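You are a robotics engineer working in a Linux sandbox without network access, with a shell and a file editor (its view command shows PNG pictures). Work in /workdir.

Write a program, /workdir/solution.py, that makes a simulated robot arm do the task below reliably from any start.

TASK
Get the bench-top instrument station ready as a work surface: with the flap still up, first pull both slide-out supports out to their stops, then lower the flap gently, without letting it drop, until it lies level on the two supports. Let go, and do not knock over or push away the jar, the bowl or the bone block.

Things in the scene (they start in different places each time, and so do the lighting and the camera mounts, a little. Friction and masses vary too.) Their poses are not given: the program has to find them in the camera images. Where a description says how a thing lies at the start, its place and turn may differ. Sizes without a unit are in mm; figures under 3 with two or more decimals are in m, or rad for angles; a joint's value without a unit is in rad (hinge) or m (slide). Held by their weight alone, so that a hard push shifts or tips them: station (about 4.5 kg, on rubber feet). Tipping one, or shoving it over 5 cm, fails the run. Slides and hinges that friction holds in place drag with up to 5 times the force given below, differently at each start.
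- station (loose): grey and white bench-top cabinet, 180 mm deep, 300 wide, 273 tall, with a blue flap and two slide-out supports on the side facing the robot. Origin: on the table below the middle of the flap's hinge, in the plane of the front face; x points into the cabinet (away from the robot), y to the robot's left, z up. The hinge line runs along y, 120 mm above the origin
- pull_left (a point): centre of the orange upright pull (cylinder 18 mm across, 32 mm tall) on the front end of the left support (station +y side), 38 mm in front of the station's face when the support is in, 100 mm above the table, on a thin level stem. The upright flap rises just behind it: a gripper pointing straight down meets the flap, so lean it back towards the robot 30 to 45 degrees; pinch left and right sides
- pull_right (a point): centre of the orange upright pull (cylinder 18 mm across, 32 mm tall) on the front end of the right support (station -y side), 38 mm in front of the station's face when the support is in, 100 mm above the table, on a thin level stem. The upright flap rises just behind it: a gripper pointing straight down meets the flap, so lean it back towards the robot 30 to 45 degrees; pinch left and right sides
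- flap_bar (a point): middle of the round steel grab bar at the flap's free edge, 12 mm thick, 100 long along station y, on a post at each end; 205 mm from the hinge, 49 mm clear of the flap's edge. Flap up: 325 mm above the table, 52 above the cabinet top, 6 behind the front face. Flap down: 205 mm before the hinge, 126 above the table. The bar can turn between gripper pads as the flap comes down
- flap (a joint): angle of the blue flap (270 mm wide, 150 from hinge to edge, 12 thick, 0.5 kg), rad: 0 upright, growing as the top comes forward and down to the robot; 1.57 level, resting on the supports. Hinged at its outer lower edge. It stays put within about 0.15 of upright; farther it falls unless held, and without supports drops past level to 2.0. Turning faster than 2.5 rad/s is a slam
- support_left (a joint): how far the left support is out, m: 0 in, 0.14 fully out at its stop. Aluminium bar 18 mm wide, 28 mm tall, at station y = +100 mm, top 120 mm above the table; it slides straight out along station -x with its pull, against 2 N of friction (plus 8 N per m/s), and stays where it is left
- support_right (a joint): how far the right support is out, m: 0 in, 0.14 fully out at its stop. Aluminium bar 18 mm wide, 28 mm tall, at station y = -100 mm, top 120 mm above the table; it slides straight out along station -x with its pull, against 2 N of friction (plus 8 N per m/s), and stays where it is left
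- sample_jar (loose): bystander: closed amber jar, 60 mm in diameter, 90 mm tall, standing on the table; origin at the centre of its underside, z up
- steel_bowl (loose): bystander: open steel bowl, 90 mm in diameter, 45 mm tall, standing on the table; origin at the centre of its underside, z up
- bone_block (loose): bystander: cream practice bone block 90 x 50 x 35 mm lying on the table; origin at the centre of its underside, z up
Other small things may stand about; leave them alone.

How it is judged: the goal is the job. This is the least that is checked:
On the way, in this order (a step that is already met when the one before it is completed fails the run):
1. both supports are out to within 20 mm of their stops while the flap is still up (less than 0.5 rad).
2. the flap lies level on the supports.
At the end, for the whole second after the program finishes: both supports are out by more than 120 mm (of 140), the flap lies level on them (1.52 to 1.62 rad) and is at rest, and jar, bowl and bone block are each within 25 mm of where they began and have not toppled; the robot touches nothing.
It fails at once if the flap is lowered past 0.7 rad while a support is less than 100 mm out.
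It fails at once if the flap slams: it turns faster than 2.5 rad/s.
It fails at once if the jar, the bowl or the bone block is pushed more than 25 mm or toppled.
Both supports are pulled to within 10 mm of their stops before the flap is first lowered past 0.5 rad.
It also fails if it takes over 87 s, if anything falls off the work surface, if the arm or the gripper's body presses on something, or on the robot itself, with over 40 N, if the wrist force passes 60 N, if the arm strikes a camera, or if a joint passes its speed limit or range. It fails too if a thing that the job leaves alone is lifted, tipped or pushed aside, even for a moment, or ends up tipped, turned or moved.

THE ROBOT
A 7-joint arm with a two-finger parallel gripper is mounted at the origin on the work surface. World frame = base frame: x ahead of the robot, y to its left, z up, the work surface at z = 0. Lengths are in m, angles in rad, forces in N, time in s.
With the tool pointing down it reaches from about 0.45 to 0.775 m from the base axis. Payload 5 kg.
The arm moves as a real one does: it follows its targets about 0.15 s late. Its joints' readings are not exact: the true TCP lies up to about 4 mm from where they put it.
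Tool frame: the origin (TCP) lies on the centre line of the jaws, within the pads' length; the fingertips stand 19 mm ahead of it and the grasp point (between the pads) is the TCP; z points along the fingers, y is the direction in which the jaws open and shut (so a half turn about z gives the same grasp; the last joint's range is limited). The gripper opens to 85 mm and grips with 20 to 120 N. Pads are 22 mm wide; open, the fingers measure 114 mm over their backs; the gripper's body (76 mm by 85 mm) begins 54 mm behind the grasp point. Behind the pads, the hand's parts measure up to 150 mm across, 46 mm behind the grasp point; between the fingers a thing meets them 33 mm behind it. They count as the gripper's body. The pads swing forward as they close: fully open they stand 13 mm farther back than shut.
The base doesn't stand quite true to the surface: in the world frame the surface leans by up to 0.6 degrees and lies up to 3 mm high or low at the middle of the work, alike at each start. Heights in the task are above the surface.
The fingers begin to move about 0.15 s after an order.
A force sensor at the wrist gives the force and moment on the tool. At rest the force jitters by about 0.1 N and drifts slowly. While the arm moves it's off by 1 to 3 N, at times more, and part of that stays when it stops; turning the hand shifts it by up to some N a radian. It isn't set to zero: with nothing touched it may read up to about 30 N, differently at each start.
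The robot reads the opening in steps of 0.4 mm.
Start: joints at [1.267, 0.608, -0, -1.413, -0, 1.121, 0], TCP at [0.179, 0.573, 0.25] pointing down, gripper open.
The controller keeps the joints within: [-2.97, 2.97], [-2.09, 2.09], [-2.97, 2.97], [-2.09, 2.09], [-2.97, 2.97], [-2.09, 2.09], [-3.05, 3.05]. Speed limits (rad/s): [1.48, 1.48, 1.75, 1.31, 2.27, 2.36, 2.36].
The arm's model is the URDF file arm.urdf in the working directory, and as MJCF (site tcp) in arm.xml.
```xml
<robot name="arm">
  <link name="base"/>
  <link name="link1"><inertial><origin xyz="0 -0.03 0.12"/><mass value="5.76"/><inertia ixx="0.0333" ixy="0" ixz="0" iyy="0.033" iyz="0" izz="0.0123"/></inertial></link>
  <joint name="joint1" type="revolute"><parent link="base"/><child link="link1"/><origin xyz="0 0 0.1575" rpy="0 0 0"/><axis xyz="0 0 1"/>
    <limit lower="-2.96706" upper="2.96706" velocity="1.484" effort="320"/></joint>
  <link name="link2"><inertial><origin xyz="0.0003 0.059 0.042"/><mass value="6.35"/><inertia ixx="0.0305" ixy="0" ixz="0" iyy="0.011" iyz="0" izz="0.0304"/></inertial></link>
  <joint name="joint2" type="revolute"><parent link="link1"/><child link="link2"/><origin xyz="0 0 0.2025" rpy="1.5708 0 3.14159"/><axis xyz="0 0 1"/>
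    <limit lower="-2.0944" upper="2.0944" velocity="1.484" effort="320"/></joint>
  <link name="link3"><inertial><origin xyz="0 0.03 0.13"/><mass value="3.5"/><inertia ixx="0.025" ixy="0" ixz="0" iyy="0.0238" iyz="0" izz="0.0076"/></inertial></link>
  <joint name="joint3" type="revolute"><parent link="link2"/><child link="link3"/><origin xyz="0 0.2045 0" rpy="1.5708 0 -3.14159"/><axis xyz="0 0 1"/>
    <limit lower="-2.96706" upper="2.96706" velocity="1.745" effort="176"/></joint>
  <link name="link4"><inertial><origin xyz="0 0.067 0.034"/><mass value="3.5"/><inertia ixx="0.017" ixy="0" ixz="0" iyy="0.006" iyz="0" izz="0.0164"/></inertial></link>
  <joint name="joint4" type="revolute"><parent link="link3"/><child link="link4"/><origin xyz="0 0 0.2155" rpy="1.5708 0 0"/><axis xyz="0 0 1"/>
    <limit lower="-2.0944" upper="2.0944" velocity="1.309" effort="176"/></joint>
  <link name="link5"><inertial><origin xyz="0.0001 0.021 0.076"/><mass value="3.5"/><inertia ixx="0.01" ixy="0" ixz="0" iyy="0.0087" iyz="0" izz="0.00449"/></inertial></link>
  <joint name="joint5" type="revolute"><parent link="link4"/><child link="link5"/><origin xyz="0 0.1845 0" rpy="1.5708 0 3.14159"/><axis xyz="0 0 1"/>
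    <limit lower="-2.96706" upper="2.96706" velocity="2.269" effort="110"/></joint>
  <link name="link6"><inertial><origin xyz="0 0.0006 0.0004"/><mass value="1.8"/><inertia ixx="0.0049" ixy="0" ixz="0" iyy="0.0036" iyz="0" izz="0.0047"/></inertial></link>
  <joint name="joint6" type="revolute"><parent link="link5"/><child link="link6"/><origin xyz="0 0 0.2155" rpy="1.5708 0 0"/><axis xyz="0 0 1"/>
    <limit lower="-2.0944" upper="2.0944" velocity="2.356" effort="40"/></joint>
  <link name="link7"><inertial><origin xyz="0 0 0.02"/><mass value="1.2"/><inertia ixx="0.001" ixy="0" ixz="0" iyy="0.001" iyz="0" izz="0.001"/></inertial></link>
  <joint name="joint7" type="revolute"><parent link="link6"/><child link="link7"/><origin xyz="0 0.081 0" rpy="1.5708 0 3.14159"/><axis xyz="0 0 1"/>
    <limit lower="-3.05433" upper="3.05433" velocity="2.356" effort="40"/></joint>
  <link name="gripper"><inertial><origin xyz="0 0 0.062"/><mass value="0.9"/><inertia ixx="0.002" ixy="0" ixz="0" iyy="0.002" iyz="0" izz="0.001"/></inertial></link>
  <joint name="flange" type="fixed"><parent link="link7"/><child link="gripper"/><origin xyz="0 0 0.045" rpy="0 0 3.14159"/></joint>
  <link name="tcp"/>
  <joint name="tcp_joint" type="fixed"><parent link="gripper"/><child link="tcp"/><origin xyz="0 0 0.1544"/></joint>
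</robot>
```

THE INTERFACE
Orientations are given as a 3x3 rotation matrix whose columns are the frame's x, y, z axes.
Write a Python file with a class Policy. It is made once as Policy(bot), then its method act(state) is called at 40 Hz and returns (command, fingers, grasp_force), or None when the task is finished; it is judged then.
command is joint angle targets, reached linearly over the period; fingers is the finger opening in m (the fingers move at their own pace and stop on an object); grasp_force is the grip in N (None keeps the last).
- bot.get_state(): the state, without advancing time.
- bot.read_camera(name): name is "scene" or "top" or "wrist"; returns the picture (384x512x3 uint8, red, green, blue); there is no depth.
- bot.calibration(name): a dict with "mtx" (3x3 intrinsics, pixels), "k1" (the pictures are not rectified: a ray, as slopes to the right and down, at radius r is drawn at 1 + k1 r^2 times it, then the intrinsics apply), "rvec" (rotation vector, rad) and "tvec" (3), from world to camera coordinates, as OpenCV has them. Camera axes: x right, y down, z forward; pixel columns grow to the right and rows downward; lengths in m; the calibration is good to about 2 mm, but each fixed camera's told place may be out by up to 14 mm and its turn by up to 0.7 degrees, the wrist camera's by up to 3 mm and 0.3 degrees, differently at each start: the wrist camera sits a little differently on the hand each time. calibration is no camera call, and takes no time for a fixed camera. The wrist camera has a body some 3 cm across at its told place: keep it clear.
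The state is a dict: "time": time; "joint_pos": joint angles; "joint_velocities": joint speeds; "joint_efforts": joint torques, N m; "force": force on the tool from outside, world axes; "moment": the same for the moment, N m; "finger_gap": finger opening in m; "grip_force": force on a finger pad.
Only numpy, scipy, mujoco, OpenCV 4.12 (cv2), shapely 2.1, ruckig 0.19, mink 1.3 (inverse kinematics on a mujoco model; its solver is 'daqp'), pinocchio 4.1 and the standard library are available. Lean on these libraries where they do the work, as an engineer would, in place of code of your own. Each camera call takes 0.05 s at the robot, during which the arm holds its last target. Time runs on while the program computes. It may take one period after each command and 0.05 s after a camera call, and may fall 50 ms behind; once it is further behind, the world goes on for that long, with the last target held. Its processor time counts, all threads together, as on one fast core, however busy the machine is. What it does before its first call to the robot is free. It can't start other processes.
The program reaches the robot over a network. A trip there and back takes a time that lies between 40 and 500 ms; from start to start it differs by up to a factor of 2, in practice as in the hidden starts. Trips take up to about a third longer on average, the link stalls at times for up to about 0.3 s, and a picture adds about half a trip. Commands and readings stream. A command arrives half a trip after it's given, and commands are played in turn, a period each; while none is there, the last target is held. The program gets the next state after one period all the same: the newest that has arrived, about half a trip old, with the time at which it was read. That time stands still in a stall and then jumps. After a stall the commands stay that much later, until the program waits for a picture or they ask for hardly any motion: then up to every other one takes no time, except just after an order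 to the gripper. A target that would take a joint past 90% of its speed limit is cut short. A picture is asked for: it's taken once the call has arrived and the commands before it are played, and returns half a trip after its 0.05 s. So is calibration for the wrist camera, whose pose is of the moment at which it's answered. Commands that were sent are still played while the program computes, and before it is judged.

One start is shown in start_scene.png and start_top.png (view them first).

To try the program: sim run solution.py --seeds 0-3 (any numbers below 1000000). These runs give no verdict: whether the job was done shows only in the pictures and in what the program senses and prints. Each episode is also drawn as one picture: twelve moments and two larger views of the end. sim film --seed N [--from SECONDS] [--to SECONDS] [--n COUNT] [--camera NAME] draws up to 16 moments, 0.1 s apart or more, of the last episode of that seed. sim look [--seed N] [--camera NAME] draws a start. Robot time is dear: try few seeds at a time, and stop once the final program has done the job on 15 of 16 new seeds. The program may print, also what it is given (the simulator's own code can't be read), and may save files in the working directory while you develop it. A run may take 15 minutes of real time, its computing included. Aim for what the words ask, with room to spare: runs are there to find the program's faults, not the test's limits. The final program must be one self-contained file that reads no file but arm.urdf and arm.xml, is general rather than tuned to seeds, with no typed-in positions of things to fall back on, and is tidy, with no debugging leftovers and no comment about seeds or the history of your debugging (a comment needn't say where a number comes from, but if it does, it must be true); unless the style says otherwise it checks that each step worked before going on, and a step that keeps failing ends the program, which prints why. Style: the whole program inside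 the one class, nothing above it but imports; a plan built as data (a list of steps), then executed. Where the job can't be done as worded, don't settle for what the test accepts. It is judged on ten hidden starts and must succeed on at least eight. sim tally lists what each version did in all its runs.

View /workdir/start_scene.png

View /workdir/start_top.png

```bash
cd /workdir; ls -la; cat arm.xml; sim --help; sim run --help; sim look --help; nproc
```

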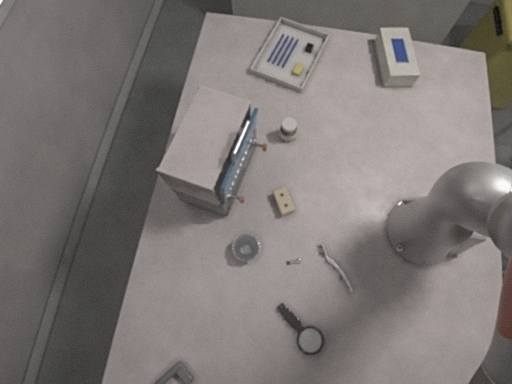

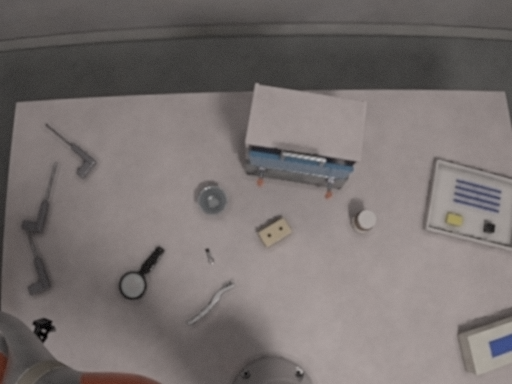

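```text
total 488
drwxr-xr-x  3 agent agent   4096 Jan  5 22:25 .
drwxr-xr-x 23 root  root    4096 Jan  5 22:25 ..
-rw-r--r--  1 agent agent   3293 Jan  1  1970 arm.urdf
-rw-r--r--  1 agent agent   2247 Jan  1  1970 arm.xml
drwxr-xr-x  2 agent agent   4096 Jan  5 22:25 pics
-rw-r--r--  1 agent agent 257905 Jan  1  1970 start_scene.png
-rw-r--r--  1 agent agent 220536 Jan  1  1970 start_top.png
<mujoco model="arm">
  <compiler angle="radian" eulerseq="XYZ"/>
  <worldbody>
    <body name="link1" pos="0 0 0.1575" euler="0 0 0">
      <joint name="joint1" axis="0 0 1" range="-2.96706 2.96706" armature="6.59"/>
      <inertial pos="0 -0.03 0.12" mass="5.76" fullinertia="0.0333 0.033 0.0123 0 0 0"/>
      <body name="link2" pos="0 0 0.2025" euler="1.5708 0 3.14159">
        <joint name="joint2" axis="0 0 1" range="-2.0944 2.0944" armature="6.58"/>
        <inertial pos="0.0003 0.059 0.042" mass="6.35" fullinertia="0.0305 0.011 0.0304 0 0 0"/>
        <body name="link3" pos="0 0.2045 0" euler="1.5708 0 -3.14159">
          <joint name="joint3" axis="0 0 1" range="-2.96706 2.96706" armature="3.12"/>
          <inertial pos="0 0.03 0.13" mass="3.5" fullinertia="0.025 0.0238 0.0076 0 0 0"/>
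          <body name="link4" pos="0 0 0.2155" euler="1.5708 0 0">
            <joint name="joint4" axis="0 0 1" range="-2.0944 2.0944" armature="3.12"/>
            <inertial pos="0 0.067 0.034" mass="3.5" fullinertia="0.017 0.006 0.0164 0 0 0"/>
            <body name="link5" pos="0 0.1845 0" euler="1.5708 0 3.14159">
              <joint name="joint5" axis="0 0 1" range="-2.96706 2.96706" armature="1.76"/>
              <inertial pos="0.0001 0.021 0.076" mass="3.5" fullinertia="0.01 0.0087 0.00449 0 0 0"/>
              <body name="link6" pos="0 0 0.2155" euler="1.5708 0 0">
                <joint name="joint6" axis="0 0 1" range="-2.0944 2.0944" armature="0.512"/>
                <inertial pos="0 0.0006 0.0004" mass="1.8" fullinertia="0.0049 0.0036 0.0047 0 0 0"/>
                <body name="link7" pos="0 0.081 0" euler="1.5708 0 3.14159">
                  <joint name="joint7" axis="0 0 1" range="-3.05433 3.05433" armature="0.504"/>
                  <inertial pos="0 0 0.02" mass="1.2" fullinertia="0.001 0.001 0.001 0 0 0"/>
                  <body name="gripper" pos="0 0 0.045" euler="0 0 3.14159">
                    <inertial pos="0 0 0.062" mass="0.9" diaginertia="0.002 0.002 0.001"/>
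                    <site name="tcp" pos="0 0 0.1544"/>
                  </body>
                </body>
              </body>
            </body>
          </body>
        </body>
      </body>
    </body>
  </worldbody>
</mujoco>usage: sim [-h] {run,look,film,tally} ...

positional arguments:
  {run,look,film,tally}

options:
  -h, --help            show this help message and exit
usage: sim run [-h] [--seeds SEEDS] [--film] program

positional arguments:
  program

options:
  -h, --help     show this help message and exit
  --seeds SEEDS
  --film
usage: sim look [-h] [--seed SEED] [--camera CAMERA]

options:
  -h, --help       show this help message and exit
  --seed SEED
  --camera CAMERA
4
```

```bash
cd /workdir; for s in 1 2 3 4 5 6; do sim look --seed $s --camera top; done; sim look --seed 1 --camera wrist; sim look --seed 1; ls pics; sim film --help; sim tally
```

```text
picture: /workdir/pics/look_1.png
picture: /workdir/pics/look_2.png
picture: /workdir/pics/look_3.png
picture: /workdir/pics/look_4.png
picture: /workdir/pics/look_5.png
picture: /workdir/pics/look_6.png
picture: /workdir/pics/look_7.png
picture: /workdir/pics/look_8.png
look_1.png
look_2.png
look_3.png
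look_4.png
look_5.png
look_6.png
look_7.png
look_8.png
usage: sim film [-h] [--seed SEED] [--from START] [--to STOP] [--n N]
                [--camera CAMERA]

options:
  -h, --help       show this help message and exit
  --seed SEED
  --from START
  --to STOP
  --n N
  --camera CAMERA
no runs yet
```

```bash
cd /workdir; python -c "
import cv2,numpy as np
I=[cv2.imread(f'pics/look_{i}.png') for i in range(1,9)]
print([i.shape for i in I])
I=[cv2.resize(i,(512,384)) for i in I]+[np.zeros((384,512,3),np.uint8)]
cv2.imwrite('m.png',np.vstack([np.hstack(I[i:i+3]) for i in (0,3,6)]))"
```

View /workdir/m.png

```text
[(384, 512, 3), (384, 512, 3), (384, 512, 3), (384, 512, 3), (384, 512, 3), (384, 512, 3), (384, 512, 3), (384, 512, 3)]
```

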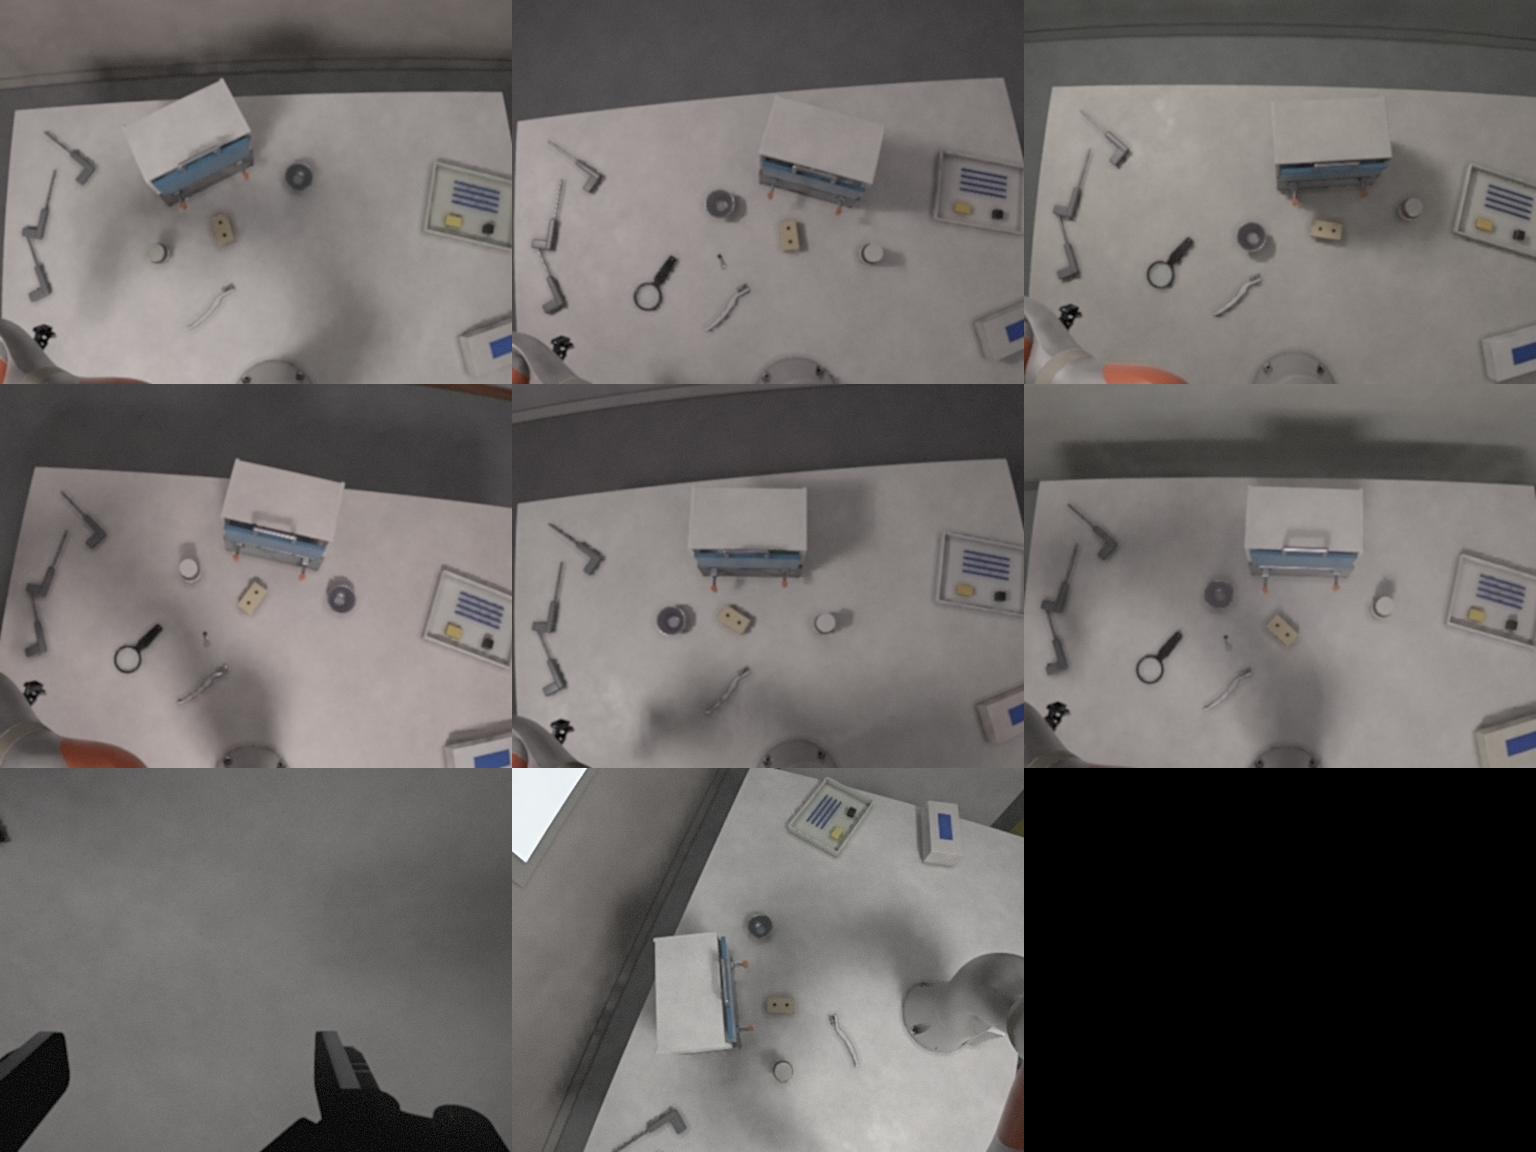

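```bash
cd /workdir; mkdir -p d; cat > probe.py <<'E'
import numpy as np, cv2, pickle, glob
class Policy:
    def __init__(s,bot):
        s.bot=bot
    def act(s,st):
        o={'st':st}
        for n in('scene','top','wrist'):
            o[n]=(s.bot.read_camera(n),s.bot.calibration(n)); print(n,s.bot.get_state()['time'])
        k=len(glob.glob('/workdir/d/p*.pkl'))
        pickle.dump(o,open(f'/workdir/d/p{k}.pkl','wb'))
        print(st)
        for n in('scene','top','wrist'):
            c=o[n][1];R=cv2.Rodrigues(np.array(c['rvec']))[0];print(n,c,-R.T@c['tvec'],R)
        return None
E
sim run probe.py --seeds 1; ls d
```

```text
seed 1: ran (1.95 s)
  peaks (forces smoothed over 0.04 s; joint_speed as a share of its limit): {'wrist_N': 0.02, 'joint_speed': 0.0}
  printed:
    scene 0.125
    top 0.325
    wrist 0.6083
    {'time': 0.0, 'joint_pos': array([ 1.26700038e+00,  6.07801201e-01,  5.11632924e-07, -1.41320105e+00,
            5.51433262e-07,  1.12060206e+00, -9.25471560e-07]), 'joint_velocities': array([-5.71615475e-04, -1.82763142e-04,  3.95311424e-04,  1.11996381e-04,
            5.18930696e-04, -9.50983486e-05,  1.97402543e-04]), 'joint_efforts': array([ 5.09932249e-01, -5.81643509e+01, -2.51972512e-01,  2.38099997e+01,
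           -5.99890738e-01,  2.17258782e-02,  6.65851943e-03]), 'force': array([ 0.74394469, -4.97151772, -2.22546265]), 'moment': array([-0.05177847,  0.00583611, -0.05343741]), 'grip_force': 0.0, 'finger_gap': 0.085281}
    scene {'mtx': array([[324.13709435,   0.        , 259.88146038],
           [  0.        , 324.13709435, 193.81048767],
           [  0.        ,   0.        ,   1.        ]]), 'k1': -0.06321787383226977, 'rvec': array([ 0.47739673, -3.01825637,  0.44005774]), 'tvec': array([0.56195362, 0.17945622, 1.05921577])} [0.48425137 0.29663179 1.07118843] [[-0.95073948 -0.3098603  -0.0090015 ]
     [-0.29439077  0.91160867 -0.28688623]
     [ 0.0971005  -0.2701041  -0.95792237]]
    top {'mtx': array([[462.20894805,   0.        , 255.17191547],
           [  0.        , 462.20894805, 191.76997704],
           [  0.        ,   0.        ,   1.        ]]), 'k1': -0.1775194810558381, 'rvec': array([ 2.05649366, -2.14129085,  0.2272721 ]), 'tvec': array([0.07110846, 0.59822465, 1.29247055])} [0.29845814 0.04181823 1.39376585] [[-0.03895612 -0.99916023 -0.01269838]
     [-0.97423389  0.04080337 -0.22181842]
     [ 0.22215028  0.00373001 -0.9750053 ]]
    wrist {'mtx': array([[410.5836772 ,   0.        , 259.31689511],
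           [  0.        , 410.5836772 , 193.37690268],
           [  0.        ,   0.        ,   1.        ]]), 'k1': 0.011744273566158361, 'rvec': array([-2.83399964,  0.43573813,  0.06097503]), 'tvec': array([-0.02142301,  0.54103483,  0.54213467])} [0.22137419 0.63128962 0.37356995] [[ 9.53803993e-01 -3.00429545e-01 -1.78080012e-04]
     [-2.88938490e-01 -9.17484229e-01  2.73381124e-01]
     [-8.22951522e-02 -2.60700553e-01 -9.61905780e-01]]
1 run
p0.pkl
```

```bash
cd /workdir; cat > t1.py <<'E'
import numpy as np, cv2, pickle, mujoco
np.set_printoptions(precision=4,suppress=True)
o=pickle.load(open('d/p0.pkl','rb'))
m=mujoco.MjModel.from_xml_path('arm.xml');d=mujoco.MjData(m);d.qpos[:]=o['st']['joint_pos'];mujoco.mj_forward(m,d)
p=d.site_xpos[0];Rt=d.site_xmat[0].reshape(3,3);print(p,Rt)
c=o['wrist'][1];R=cv2.Rodrigues(c['rvec'])[0];print(Rt.T@(-R.T@c['tvec']-p),Rt.T@R.T)
for n in('scene','top'):
    im,c=o[n];h=cv2.cvtColor(im,cv2.COLOR_RGB2HSV)
    mk=((h[...,0]<18)&(h[...,1]>100)&(h[...,2]>60)).astype(np.uint8)
    N,l,s,ce=cv2.connectedComponentsWithStats(mk)
    R=cv2.Rodrigues(c['rvec'])[0];C=-R.T@c['tvec']
    for i in range(1,N):
        u=cv2.undistortPoints(ce[i].reshape(1,1,2),c['mtx'],np.array([c['k1'],0,0,0]))[0,0];r=R.T@np.r_[u,1]
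        print(n,s[i],C+r*(0.1-C[2])/r[2],np.median(h[l==i],0))
cv2.imwrite('m.png',cv2.resize(np.hstack([o['top'][0][60:260,100:300],o['scene'][0][130:330,120:320]])[...,::-1],None,fx=4,fy=4,interpolation=cv2.INTER_CUBIC))
E
python t1.py
```

View /workdir/m.png

```text
[0.1795 0.5725 0.2503] [[ 0.2991  0.9542 -0.    ]
 [ 0.9542 -0.2991 -0.    ]
 [-0.     -0.     -1.    ]]
[ 0.0686  0.0224 -0.1233] [[-0.0014 -0.9619 -0.2734]
 [ 1.     -0.0013 -0.0005]
 [ 0.0002 -0.2734  0.9619]]
scene [493 318  19  64 649] [-0.232   0.2686  0.1   ] [  6. 116.  76.]
scene [493 366   1   1   1] [-0.2001  0.3027  0.1   ] [  6. 103.  74.]
top [245 174   2   3   5] [0.6436 0.0731 0.1   ] [  8. 102. 124.]
top [182 205   2   2   3] [0.562  0.2563 0.1   ] [  8. 102. 115.]
top [  0 360   7  24 114] [0.0879 0.8065 0.1   ] [  7. 145. 135.]
top [108 383   2   1   2] [0.0672 0.474  0.1   ] [  5.5 103.   94. ]
top [112 382  19   2  30] [0.0688 0.4409 0.1   ] [  5. 106.  95.]
```

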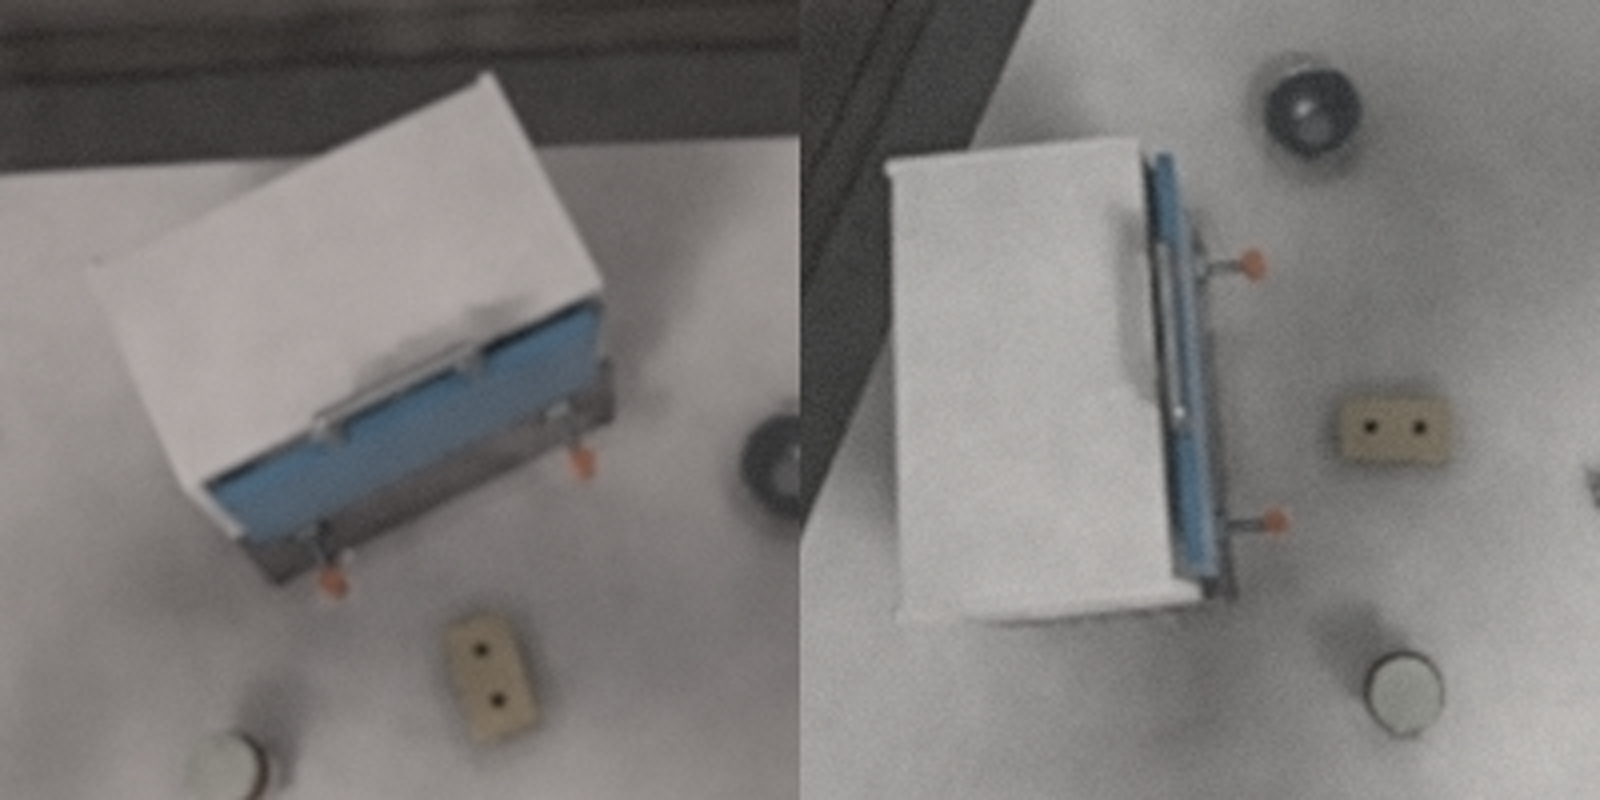

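```bash
cd /workdir; cat > t2.py <<'E'
import numpy as np, mujoco, mink, time
from scipy.spatial.transform import Rotation as Ro
np.set_printoptions(precision=3,suppress=True,linewidth=150)
m=mujoco.MjModel.from_xml_path('arm.xml');c=mink.Configuration(m)
ft=mink.FrameTask('tcp','site',1.0,0.3);pt=mink.PostureTask(m,np.array([0,0,1,0,3,0,0])*1e-3);pt.set_target(np.zeros(7))
def ik(p,R,q,n=40):
    c.update(q);ft.set_target(mink.SE3.from_rotation_and_translation(mink.SO3.from_matrix(R),p))
    for i in range(n):
        v=mink.solve_ik(c,[ft,pt],1.0,'daqp',damping=1e-5);c.integrate_inplace(v,min(1,0.3/(abs(v).max()+1e-12)))
        if abs(v).max()<1e-4:break
    return c.q,np.linalg.norm(ft.compute_error(c)[:3]),i
def ori(yaw,lean,tw=0): return (Ro.from_euler('ZY',[yaw,-lean])*Ro.from_euler('XZ',[np.pi,tw])).as_matrix()
yaw=0.419;Rs=Ro.from_euler('z',yaw).as_matrix();o=np.array([.603,.165,0])+Rs@[.038,0,0]
q=np.array([1.267,.608,0,-1.413,0,1.121,0])
def go(p,l,tw=0):
    global q
    t=time.time();q,e,i=ik(o+Rs@p,ori(yaw,np.radians(l),tw),q);print(np.array(p),l,q,round(e*1e3,2),i,round((time.time()-t)*1e3,1))
go([-.1,0,.3],30)
for y in(.1,-.1):
    go([-.08,y,.16],35)
    for s in np.linspace(0,1,5): go([-.038-.14*s,y,.1],35-30*s)
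    go([-.178,y,.1],30)
    go([-.178,y,.18],5)
for a in np.linspace(0,1.57,5): go([-.205*np.sin(a),0,.126+.205*np.cos(a)],0,1.57)
E
python t2.py
```

```bash
cd /workdir; for s in $(seq 7 22); do sim look --seed $s --camera top >/dev/null; done; python -c "
import cv2,numpy as np
I=[cv2.imread(f'pics/look_{i}.png')[50:,70:450] for i in range(9,25)]
cv2.imwrite('m.png',np.vstack([np.hstack(I[i:i+4]) for i in (0,4,8,12)]))"
```

View /workdir/m.png

```text
[-0.1  0.   0.3] 30 [-0.091  0.243  0.329 -1.94   0.061  0.459 -0.258] 0.0 39 7.8
[-0.08  0.1   0.16] 35 [ 0.447  0.502 -0.018 -2.078  0.    -0.049  0.015] 0.0 19 3.7
[-0.038  0.1    0.1  ] 35.0 [ 0.442  0.695 -0.013 -1.957  0.    -0.121  0.015] 0.0 3 0.8
[-0.073  0.1    0.1  ] 27.5 [ 0.439  0.647 -0.01  -1.97  -0.     0.044  0.014] 0.0 3 0.8
[-0.108  0.1    0.1  ] 20.0 [ 0.437  0.613 -0.007 -1.975 -0.     0.205  0.013] 0.0 2 0.6
[-0.143  0.1    0.1  ] 12.5 [ 0.435  0.591 -0.005 -1.973 -0.     0.36   0.012] 0.0 2 0.7
[-0.178  0.1    0.1  ] 5.0 [ 0.433  0.58  -0.002 -1.969  0.     0.505  0.012] 0.0 4 1.0
[-0.178  0.1    0.1  ] 30 [ 0.45   0.571 -0.017 -2.094 -0.001  0.073  0.02 ] 42.29 7 1.6
[-0.178  0.1    0.18 ] 5 [ 0.433  0.421 -0.002 -1.939 -0.     0.694  0.012] 0.0 9 2.0
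[-0.08 -0.1   0.16] 35 [-0.41   0.621  0.49  -1.953  0.007  0.074 -0.506] 0.0 19 3.8
[-0.038 -0.1    0.1  ] 35.0 [-0.289  0.788  0.398 -1.838  0.     0.005 -0.499] 0.0 8 2.2
[-0.073 -0.1    0.1  ] 27.5 [-0.226  0.725  0.309 -1.85   0.009  0.153 -0.464] 0.0 9 2.0
[-0.108 -0.1    0.1  ] 20.0 [-0.16   0.681  0.222 -1.855  0.012  0.298 -0.439] 0.0 10 2.0
[-0.143 -0.1    0.1  ] 12.5 [-0.093  0.653  0.136 -1.854  0.01   0.439 -0.421] 0.0 13 2.5
[-0.178 -0.1    0.1  ] 5.0 [-0.028  0.64   0.053 -1.85   0.005  0.573 -0.41 ] 0.0 16 3.1
[-0.178 -0.1    0.1  ] 30 [-0.508  0.658  0.48  -2.094  0.003  0.035 -0.604] 11.84 18 3.6
[-0.178 -0.1    0.18 ] 5 [-0.033  0.494  0.059 -1.82   0.009  0.748 -0.407] 0.0 27 5.1
[-0.     0.     0.331] 0 [ 0.276  0.695 -0.    -1.054  0.     1.392  1.427] 0.0 32 6.4
[-0.078  0.     0.315] 0 [ 0.257  0.515 -0.    -1.386  0.     1.241  1.407] 0.0 9 2.0
[-0.145  0.     0.271] 0 [ 0.236  0.415 -0.001 -1.659  0.     1.067  1.387] 0.0 12 2.4
[-0.189  0.     0.205] 0 [ 0.219  0.419 -0.001 -1.855  0.     0.868  1.37 ] 0.0 12 2.9
[-0.205  0.     0.126] 0 [ 0.213  0.535 -0.    -1.942  0.     0.665  1.363] 0.0 5 1.2
```

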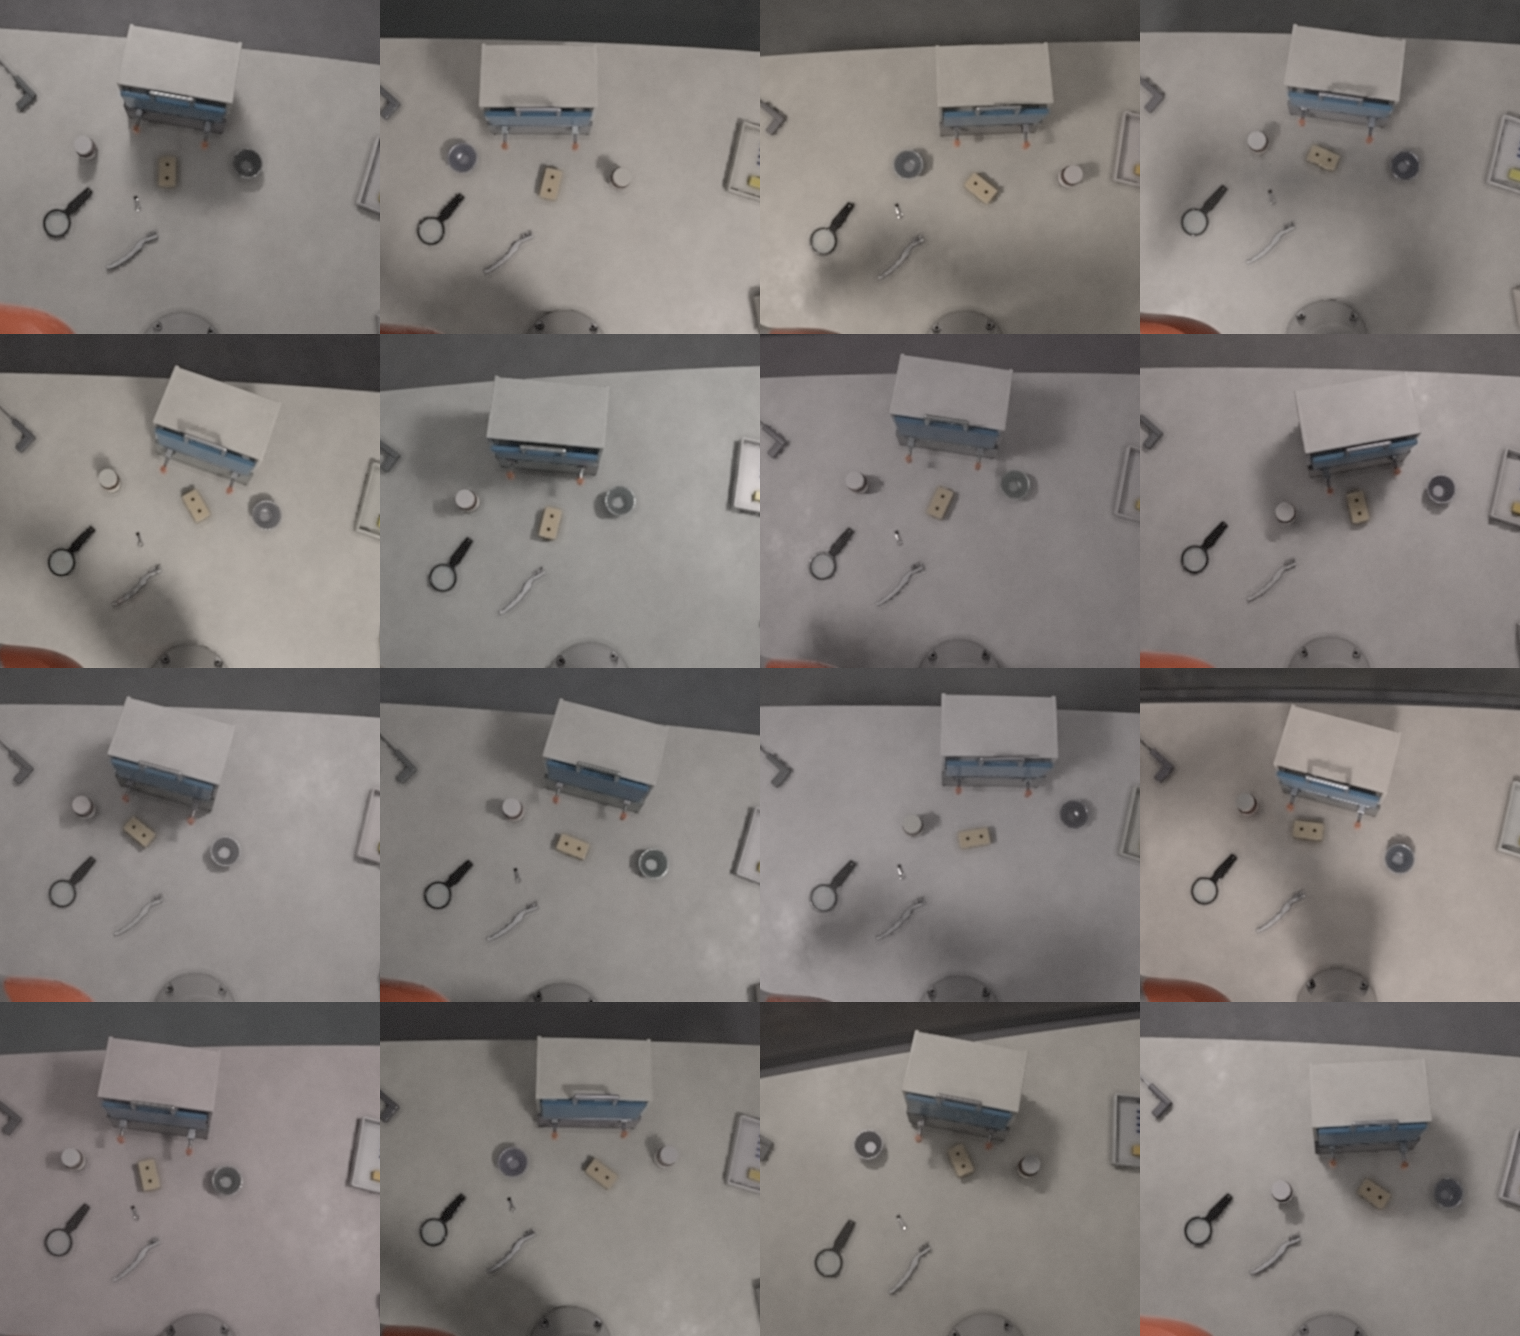

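```bash
cd /workdir; cat > solution.py <<'E'
import itertools
from collections import deque

import cv2
import mink
import mujoco
import numpy as np
import ruckig
from scipy import ndimage
from scipy.optimize import least_squares
from scipy.spatial.transform import Rotation


class Policy:
    """Pulls out the station's two supports, then lowers its flap onto them.

    The plan is a list of steps. A step is a generator that yields once per control
    period and returns None if it worked, or else the reason why it did not.
    A hand pose is (point in the station's frame, lean back from the vertical, twist).
    """

    PERIOD = 0.025
    ATTEMPTS = 3
    X, Y, Z = np.eye(3)

    # The station, in its own frame.
    LEFT, RIGHT = 0.100, -0.100
    PULL_X, PULL_Z, PULL_WIDTH = -0.038, 0.100, 0.018
    STROKE = 0.140
    HINGE_Z, FLAP_LENGTH, FLAP_WIDTH, FLAP_THICKNESS = 0.120, 0.150, 0.270, 0.012
    BAR_X, BAR_RADIUS, BAR_WIDTH = 0.006, 0.205, 0.012
    LEVEL = np.pi / 2

    # The arm.
    SHOULDER = np.array([0.0, 0.0, 0.36])
    WRIST_TO_TCP = 0.2804
    MIN_WRIST_REACH = 0.435  # shoulder to wrist; keeps the elbow off its limit
    JOINT_SPEED = 0.6 * np.array([1.48, 1.48, 1.75, 1.31, 2.27, 2.36, 2.36])

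    # Handling.
    PULL_LEAN = np.radians(32)
    GRIP = 20.0
    GIVE_DEADBAND = 4.0  # N of side load that the hand ignores
    GIVE_GAIN = 2.5e-4  # m/s by which it gives way, per N beyond that

    def __init__(self, bot):
        self.bot = bot
        model = mujoco.MjModel.from_xml_path("arm.xml")
        self.arm = mink.Configuration(model)
        self.tcp_task = mink.FrameTask("tcp", "site", 1.0, 0.3)
        # With joint 5 held near zero the wrist can pass through straight without flipping.
        self.posture_task = mink.PostureTask(model, 1e-3 * np.array([0, 0, 1, 0, 5, 0, 0]))
        self.posture_task.set_target(np.zeros(7))

        self.state = None
        self.forces = deque(maxlen=4)
        self.force_zero = np.zeros(3)
        self.command = None
        self.opening = 0.085
        self.pose = None
        self.origin, self.axes = None, None
        self.give = np.zeros(3)

        self.plan = [
            ("find the station", self.find_station, ()),
            ("measure the station", self.measure_station, (0.0,)),
            ("pull out the left support", self.pull_support, (self.LEFT,)),
            ("pull out the right support", self.pull_support, (self.RIGHT,)),
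            ("check both supports", self.measure_station, (self.STROKE,)),
            ("grasp the flap's bar", self.grasp_bar, ()),
            ("lower the flap", self.lower_flap, ()),
            ("let go", self.let_go, ()),
        ]
        self.run = self.execute()

    def act(self, state):
        self.state = state
        self.forces.append(np.array(state["force"]))
        if self.command is None:
            self.command = np.array(state["joint_pos"])
        try:
            next(self.run)
        except StopIteration:
            return None
        return self.command, self.opening, self.GRIP

    def execute(self):
        for name, step, args in self.plan:
            for _ in range(1):
                problem = yield from step(*args)
                if problem is None:
                    break
                print(f"Could not {name}: {problem}.")
            else:
                print(f"Stopped: unable to {name}.")
                return
        print("Done: the flap lies level on both supports.")

    # ---------------------------------------------------------------- steps

    def find_station(self):
        yield
        for camera in ("top", "scene"):
            view = self.look(camera)
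            found = []
            for (left, a), (right, b) in itertools.permutations(self.orange_specks(view), 2):
                if abs(np.linalg.norm(left - right) - (self.LEFT - self.RIGHT)) < 0.015:
                    self.place_station(left, right, 0.0)
                    if self.axes[:, 0] @ self.origin > 0 and self.blue_share(view, 0.0) > 0.3:
                        found.append((min(a, b), left, right))
            if found:
                _, left, right = max(found, key=lambda pair: pair[0])
                self.place_station(left, right, 0.0)
                return None
        return "no pair of orange pulls in front of a blue flap is in sight"

    def measure_station(self, travel):
        point = np.array([-0.11 - 0.6 * travel, 0.0, 0.28])
        yield from self.swing(point, self.reachable_lean(point), 0.0)
        view = self.look("wrist")
        rays = [self.pull_ray(view, self.pull_point(side, travel), 0.06) for side in (self.LEFT, self.RIGHT)]
        if any(ray is None for ray in rays):
            return "the wrist camera does not see both pulls"
        left, right = (self.at_height(view, ray, self.PULL_Z) for ray in rays)
        print("meas", self.to_station(left), self.to_station(right), np.linalg.norm(left - right), self.origin)
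        if travel == 0:
            self.place_station(left, right, travel)

    def pull_support(self, side):
        start = self.pull_point(side, 0.0)
        above = start + [-0.015, 0.0, 0.06]
        self.opening = 0.05
        self.give[:] = 0
        yield from self.move(above + [-0.02, 0, 0.02], self.reachable_lean(above+ [-0.02, 0, 0.02]), 0.0)
        yield from self.settle()
        view = self.look("wrist")
        ray = self.pull_ray(view, start, 0.03)
        if ray is not None:
            print("near", self.to_station(self.at_height(view, ray, self.PULL_Z)))
        start = start + 0.003 * self.Z
        yield from self.move(start, self.PULL_LEAN, 0.0, speed=0.1)
        if not (yield from self.grasp(self.PULL_WIDTH)):
            return "the jaws did not close on the pull"
        yield from self.hold(0.5, soft=[self.Y])
        end = start - self.STROKE * self.X
        lean = self.reachable_lean(end)
        yield from self.move(end + 0.010 * self.X, lean, 0.0, speed=0.06, soft=[self.Y, self.Z])
        yield from self.move(end + 0.006 * self.X, lean, 0.0, speed=0.006, soft=[self.Y, self.Z])
        drag = self.load()[0]
        hit = yield from self.move(end - 0.008 * self.X, lean, 0.0, speed=0.005, soft=[self.Y, self.Z],
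                                   until=lambda: self.load()[0] > drag + 5)
        print("stop", hit, drag, self.pose[0], self.give, lean)
        yield from self.hold(0.3)
        yield from self.release(0.05)
        yield from self.move(end + 0.07 * self.Z, lean, 0.0)
        yield from self.settle()
        view = self.look("wrist")
        ray = self.pull_ray(view, end, 0.03)
        if ray is not None:
            print("out", self.to_station(self.at_height(view, ray, self.PULL_Z)))

    def grasp_bar(self):
        self.give[:] = 0
        self.opening = 0.07
        bar = self.bar_point(0.02) - 0.003 * self.Z
        yield from self.move(bar + [-0.12, 0, 0.065], 0.0, np.pi / 2)
        yield from self.move(bar + 0.06 * self.Z, 0.0, np.pi / 2)
        yield from self.settle()
        self.look("wrist")
        yield from self.move(bar, 0.0, np.pi / 2, speed=0.1)
        if not (yield from self.grasp(self.BAR_WIDTH)):
            return "the jaws did not close on the bar"
        self.look("wrist")

    def lower_flap(self):
        for (angle,) in self.profile([0.02], [self.LEVEL - 0.08], [0.35], [0.6]):
            self.steer(self.bar_point(angle) - 0.003 * self.Z, 0.0, np.pi / 2,
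                       soft=[self.Y, np.array([-np.sin(angle), 0, np.cos(angle)])])
            yield
        yield from self.settle()
        self.look("wrist")
        weight = self.load()[2]
        hit = yield from self.move(self.bar_point(self.LEVEL) - 0.012 * self.Z, 0.0, np.pi / 2, speed=0.006,
                                   soft=[self.X, self.Y], until=lambda: self.load()[2] > weight + 4)
        print("land", hit, weight, self.pose[0], self.give)
        yield from self.hold(0.3)

    def let_go(self):
        yield from self.release(0.04)
        yield from self.move(self.pose[0] + 0.14 * self.Z, 0.0, np.pi / 2)
        yield from self.settle()
        self.look("wrist")

    # --------------------------------------------------------------- geometry

    def place_station(self, left, right, travel):
        """Sets the station's frame from where its pulls are when `travel` out."""
        across = left - right
        self.axes = Rotation.from_euler("z", np.arctan2(-across[0], across[1])).as_matrix()
        self.origin = (left + right) / 2 - self.axes @ self.pull_point(0.0, travel)

    def to_world(self, point):
        return self.origin + point @ self.axes.T

    def to_station(self, point):
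        return (point - self.origin) @ self.axes

    def pull_point(self, side, travel):
        return np.array([self.PULL_X - travel, side, self.PULL_Z])

    def flap_point(self, offset, angle):
        """Where a point of the flap, given from the hinge with the flap up, is at `angle`."""
        return self.HINGE_Z * self.Z + Rotation.from_euler("y", -angle).apply(offset)

    def bar_point(self, angle):
        return self.flap_point([self.BAR_X, 0.0, self.BAR_RADIUS], angle)

    def hand_axes(self, lean, twist):
        return self.axes @ Rotation.from_euler("YXZ", [-lean, np.pi, twist]).as_matrix()

    def reachable_lean(self, point):
        """The most lean, up to PULL_LEAN, that the elbow allows with the TCP at `point`."""
        for lean in np.linspace(self.PULL_LEAN, -0.2, 45):
            wrist = self.to_world(point) - self.WRIST_TO_TCP * self.hand_axes(lean, 0.0)[:, 2]
            if np.linalg.norm(wrist - self.SHOULDER) >= self.MIN_WRIST_REACH:
                break
        return lean

    # ----------------------------------------------------------------- vision

    def look(self, camera):
        image = self.bot.read_camera(camera).astype(np.float32)
        view = dict(self.bot.calibration(camera))
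        view["distortion"] = np.array([view["k1"], 0.0, 0.0, 0.0])
        view["rotation"] = Rotation.from_rotvec(view["rvec"]).as_matrix()
        view["eye"] = -view["rotation"].T @ view["tvec"]
        red, green, blue = cv2.split(cv2.GaussianBlur(image, (0, 0), 1.0))
        view["orange"] = (red - green) / (red + green + 20)
        view["blue"] = (blue - red) / (blue + red + 20)
        return view

    def ray(self, view, pixel):
        slopes = cv2.undistortPoints(np.array([[pixel]], float), view["mtx"], view["distortion"])
        return view["rotation"].T @ np.append(slopes, 1.0)

    def at_height(self, view, ray, height):
        return view["eye"] + ray * (height - view["eye"][2]) / ray[2]

    def project(self, view, points):
        pixels, _ = cv2.projectPoints(self.to_world(points), view["rvec"], view["tvec"],
                                      view["mtx"], view["distortion"])
        return pixels.reshape(-1, 2)

    def orange_specks(self, view):
        """The strongest small orange spots, as (world point at the pulls' height, strength)."""
        spots = cv2.morphologyEx(view["orange"], cv2.MORPH_TOPHAT, np.ones((11, 11), np.uint8))
        spots = cv2.GaussianBlur(np.minimum(spots, view["orange"] - np.median(view["orange"])), (0, 0), 1.0)
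        rows, columns = np.nonzero((spots == cv2.dilate(spots, np.ones((11, 11)))) & (spots > 0.03))
        strongest = np.argsort(-spots[rows, columns])[:16]
        return [(self.at_height(view, self.ray(view, (column, row)), self.PULL_Z), spots[row, column])
                for row, column in zip(rows[strongest], columns[strongest])]

    def pull_ray(self, view, expected, tolerance):
        """The line of sight to the pull-sized orange patch nearest to `expected`, if any."""
        mask = (view["orange"] - np.median(view["orange"]) > 0.09).astype(np.uint8)
        _, _, stats, centres = cv2.connectedComponentsWithStats(mask)
        width = view["mtx"][0, 0] * self.PULL_WIDTH / np.linalg.norm(self.to_world(expected) - view["eye"])
        best = None
        for area, centre in zip(stats[1:, cv2.CC_STAT_AREA], centres[1:]):
            if 0.4 < area / width ** 2 < 5.0:
                ray = self.ray(view, centre)
                miss = np.linalg.norm(self.to_station(self.at_height(view, ray, self.PULL_Z)) - expected)
                if miss < tolerance:
                    best, tolerance = ray, miss
        return best

    def blue_share(self, view, angle):
        """How much is blue of the visible part of where the flap would be at `angle`."""
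        grid = list(itertools.product([self.FLAP_THICKNESS / 2],
                                      self.FLAP_WIDTH * np.linspace(-0.45, 0.45, 15),
                                      self.FLAP_LENGTH * np.linspace(0.1, 0.9, 9)))
        columns, rows = self.project(view, self.flap_point(grid, angle)).T
        blue = ndimage.map_coordinates(view["blue"], [rows, columns], order=0, cval=np.nan)
        return np.sum(blue > 0.06) / max(np.sum(np.isfinite(blue)), 1)

    # ----------------------------------------------------------------- motion

    def solve(self, point, lean, twist, iterations):
        """Joint angles for a hand pose, searched from the present command."""
        self.arm.update(self.command)
        self.tcp_task.set_target(mink.SE3.from_rotation_and_translation(
            mink.SO3.from_matrix(self.hand_axes(lean, twist)), self.to_world(point + self.give)))
        for _ in range(iterations):
            step = mink.solve_ik(self.arm, [self.tcp_task, self.posture_task], 1.0, "daqp", damping=1e-5)
            self.arm.integrate_inplace(step, 0.3 / max(np.abs(step).max(), 0.3))
        return self.arm.q

    def profile(self, start, goal, speed, acceleration):
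        """A jerk-limited move from rest to rest, sampled once per period."""
        order, path = ruckig.InputParameter(len(start)), ruckig.Trajectory(len(start))
        order.current_position, order.target_position = list(start), list(goal)
        order.max_velocity, order.max_acceleration = list(speed), list(acceleration)
        order.max_jerk = [8 * limit for limit in acceleration]
        order.synchronization = ruckig.Synchronization.Phase
        ruckig.Ruckig(len(start)).calculate(order, path)
        for tick in range(1, int(path.duration / self.PERIOD) + 2):
            yield np.array(path.at_time(min(tick * self.PERIOD, path.duration))[0])

    def swing(self, *pose):
        """Goes to a hand pose along a line in joint space."""
        goal = self.solve(*pose, iterations=40)
        for self.command in self.profile(self.command, goal, self.JOINT_SPEED, [1.5] * 7):
            yield
        self.pose = pose
        yield from self.settle()

    def steer(self, *pose, soft=()):
        """Commands a hand pose, giving way to loads along the `soft` directions."""
        for direction in soft:
            push = self.load() @ direction
            excess = push - np.clip(push, -self.GIVE_DEADBAND, self.GIVE_DEADBAND)
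            self.give += self.GIVE_GAIN * self.PERIOD * excess * direction
        self.command = self.solve(*pose, iterations=3)
        self.pose = pose

    def move(self, *goal, speed=0.25, soft=(), until=None):
        """Moves the hand in a straight line. Returns whether `until` cut the move short."""
        start = self.pose
        length = max(np.linalg.norm(goal[0] - start[0]), 0.3 * abs(goal[1] - start[1]),
                     0.18 * abs(goal[2] - start[2]), 1e-6)
        for (done,) in self.profile([0.0], [length], [speed], [0.5]):
            if until is not None and until():
                return True
            self.steer(*(a + (b - a) * done / length for a, b in zip(start, goal)), soft=soft)
            yield
        return False

    def hold(self, duration, soft=()):
        for _ in range(round(duration / self.PERIOD)):
            self.steer(*self.pose, soft=soft)
            yield

    def wait_for(self, condition, timeout):
        for _ in range(round(timeout / self.PERIOD)):
            yield
            if condition():
                return True
        return False

    def settle(self):
        yield from self.wait_for(lambda: np.abs(self.state["joint_pos"] - self.command).max() < 0.002
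                                 and np.abs(self.state["joint_velocities"]).max() < 0.01, 1.2)

    def load(self):
        """The force on the hand since it was last zeroed, in the station's axes."""
        return (np.mean(self.forces, axis=0) - self.force_zero) @ self.axes

    def grasp(self, width):
        """Closes the jaws. Returns whether they hold something `width` across."""
        yield from self.settle()
        yield from self.hold(0.1)
        self.force_zero = np.mean(self.forces, axis=0)
        self.opening = 0.0
        yield from self.wait_for(lambda: self.state["finger_gap"] < width + 0.003, 2.0)
        yield from self.hold(0.3)
        return abs(self.state["finger_gap"] - width) < 0.004

    def release(self, opening):
        self.opening = opening
        return (yield from self.wait_for(lambda: self.state["finger_gap"] > opening - 0.004, 2.0))
E
cat > dbg_tail.py <<'E'


import pickle, glob
_P=Policy
class Policy(_P):
    def __init__(s,bot):
        np.set_printoptions(precision=4,suppress=True,linewidth=150)
        s.k=len(glob.glob('/workdir/d/r*.pkl'));s.L=[];s.V=[]
        import os,time
        s.fn=None
        class B:
            def read_camera(b,n):
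                s.im=bot.read_camera(n);return s.im
            def calibration(b,n):
                c=bot.calibration(n);s.V.append((n,s.im,c,s.state,s.origin,s.axes));return c
            def get_state(b):return bot.get_state()
        while True:
            try: s.fn=f'/workdir/d/r{s.k}.pkl';open(s.fn,'x').close();break
            except FileExistsError: s.k+=1
        print('log',s.k)
        super().__init__(B())
    def act(s,st):
        r=super().act(st)
        if s.pose is not None:
            s.L.append(np.r_[st['time'],s.load(),st['moment']@s.axes,s.pose[0],s.give,st['finger_gap'],st['grip_force'],st['joint_pos'],s.command])
        if r is None: pickle.dump((np.array(s.L),s.V),open(s.fn,'wb'))
        return r
E
cat solution.py dbg_tail.py > dev.py; sim run dev.py --seeds 1; ls pics | tail -30
```

```text
seed 1: ran (48.74 s)
  peaks (forces smoothed over 0.04 s; joint_speed as a share of its limit): {'wrist_N': 31.74, 'joint_speed': 0.67}
  printed:
    log 0
    meas [-0.0321  0.083   0.1   ] [-0.0315 -0.1215  0.1   ] 0.20452884260440046 [0.6383 0.1804 0.    ]
    near [-0.0368  0.1033  0.1   ]
    stop True 3.799642149373071 [-0.1752  0.1     0.103 ] [ 0.     -0.0014 -0.0002] 0.16201392212277027
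    out [-0.1777  0.1013  0.1   ]
    near [-0.0388 -0.0986  0.1   ]
    stop False 9.866144734013245 [-0.186 -0.1    0.103] [ 0.     -0.0002 -0.0016] 0.38611777867496144
    out [-0.1885 -0.0971  0.1   ]
    meas [-0.1851  0.1035  0.1   ] [-0.1874 -0.1013  0.1   ] 0.20479129222889006 [ 0.6518  0.1655 -0.    ]
    land False 2.258590131929969 [-0.205  0.     0.114] [-0.0021  0.0007  0.0005]
    Done: the flap lies level on both supports.
seed 1 drawn, picture: /workdir/pics/film_2_1.png
1 run
film_2_1.png
look_1.png
look_10.png
look_11.png
look_12.png
look_13.png
look_14.png
look_15.png
look_16.png
look_17.png
look_18.png
look_19.png
look_2.png
look_20.png
look_21.png
look_22.png
look_23.png
look_24.png
look_3.png
look_4.png
look_5.png
look_6.png
look_7.png
look_8.png
look_9.png
```

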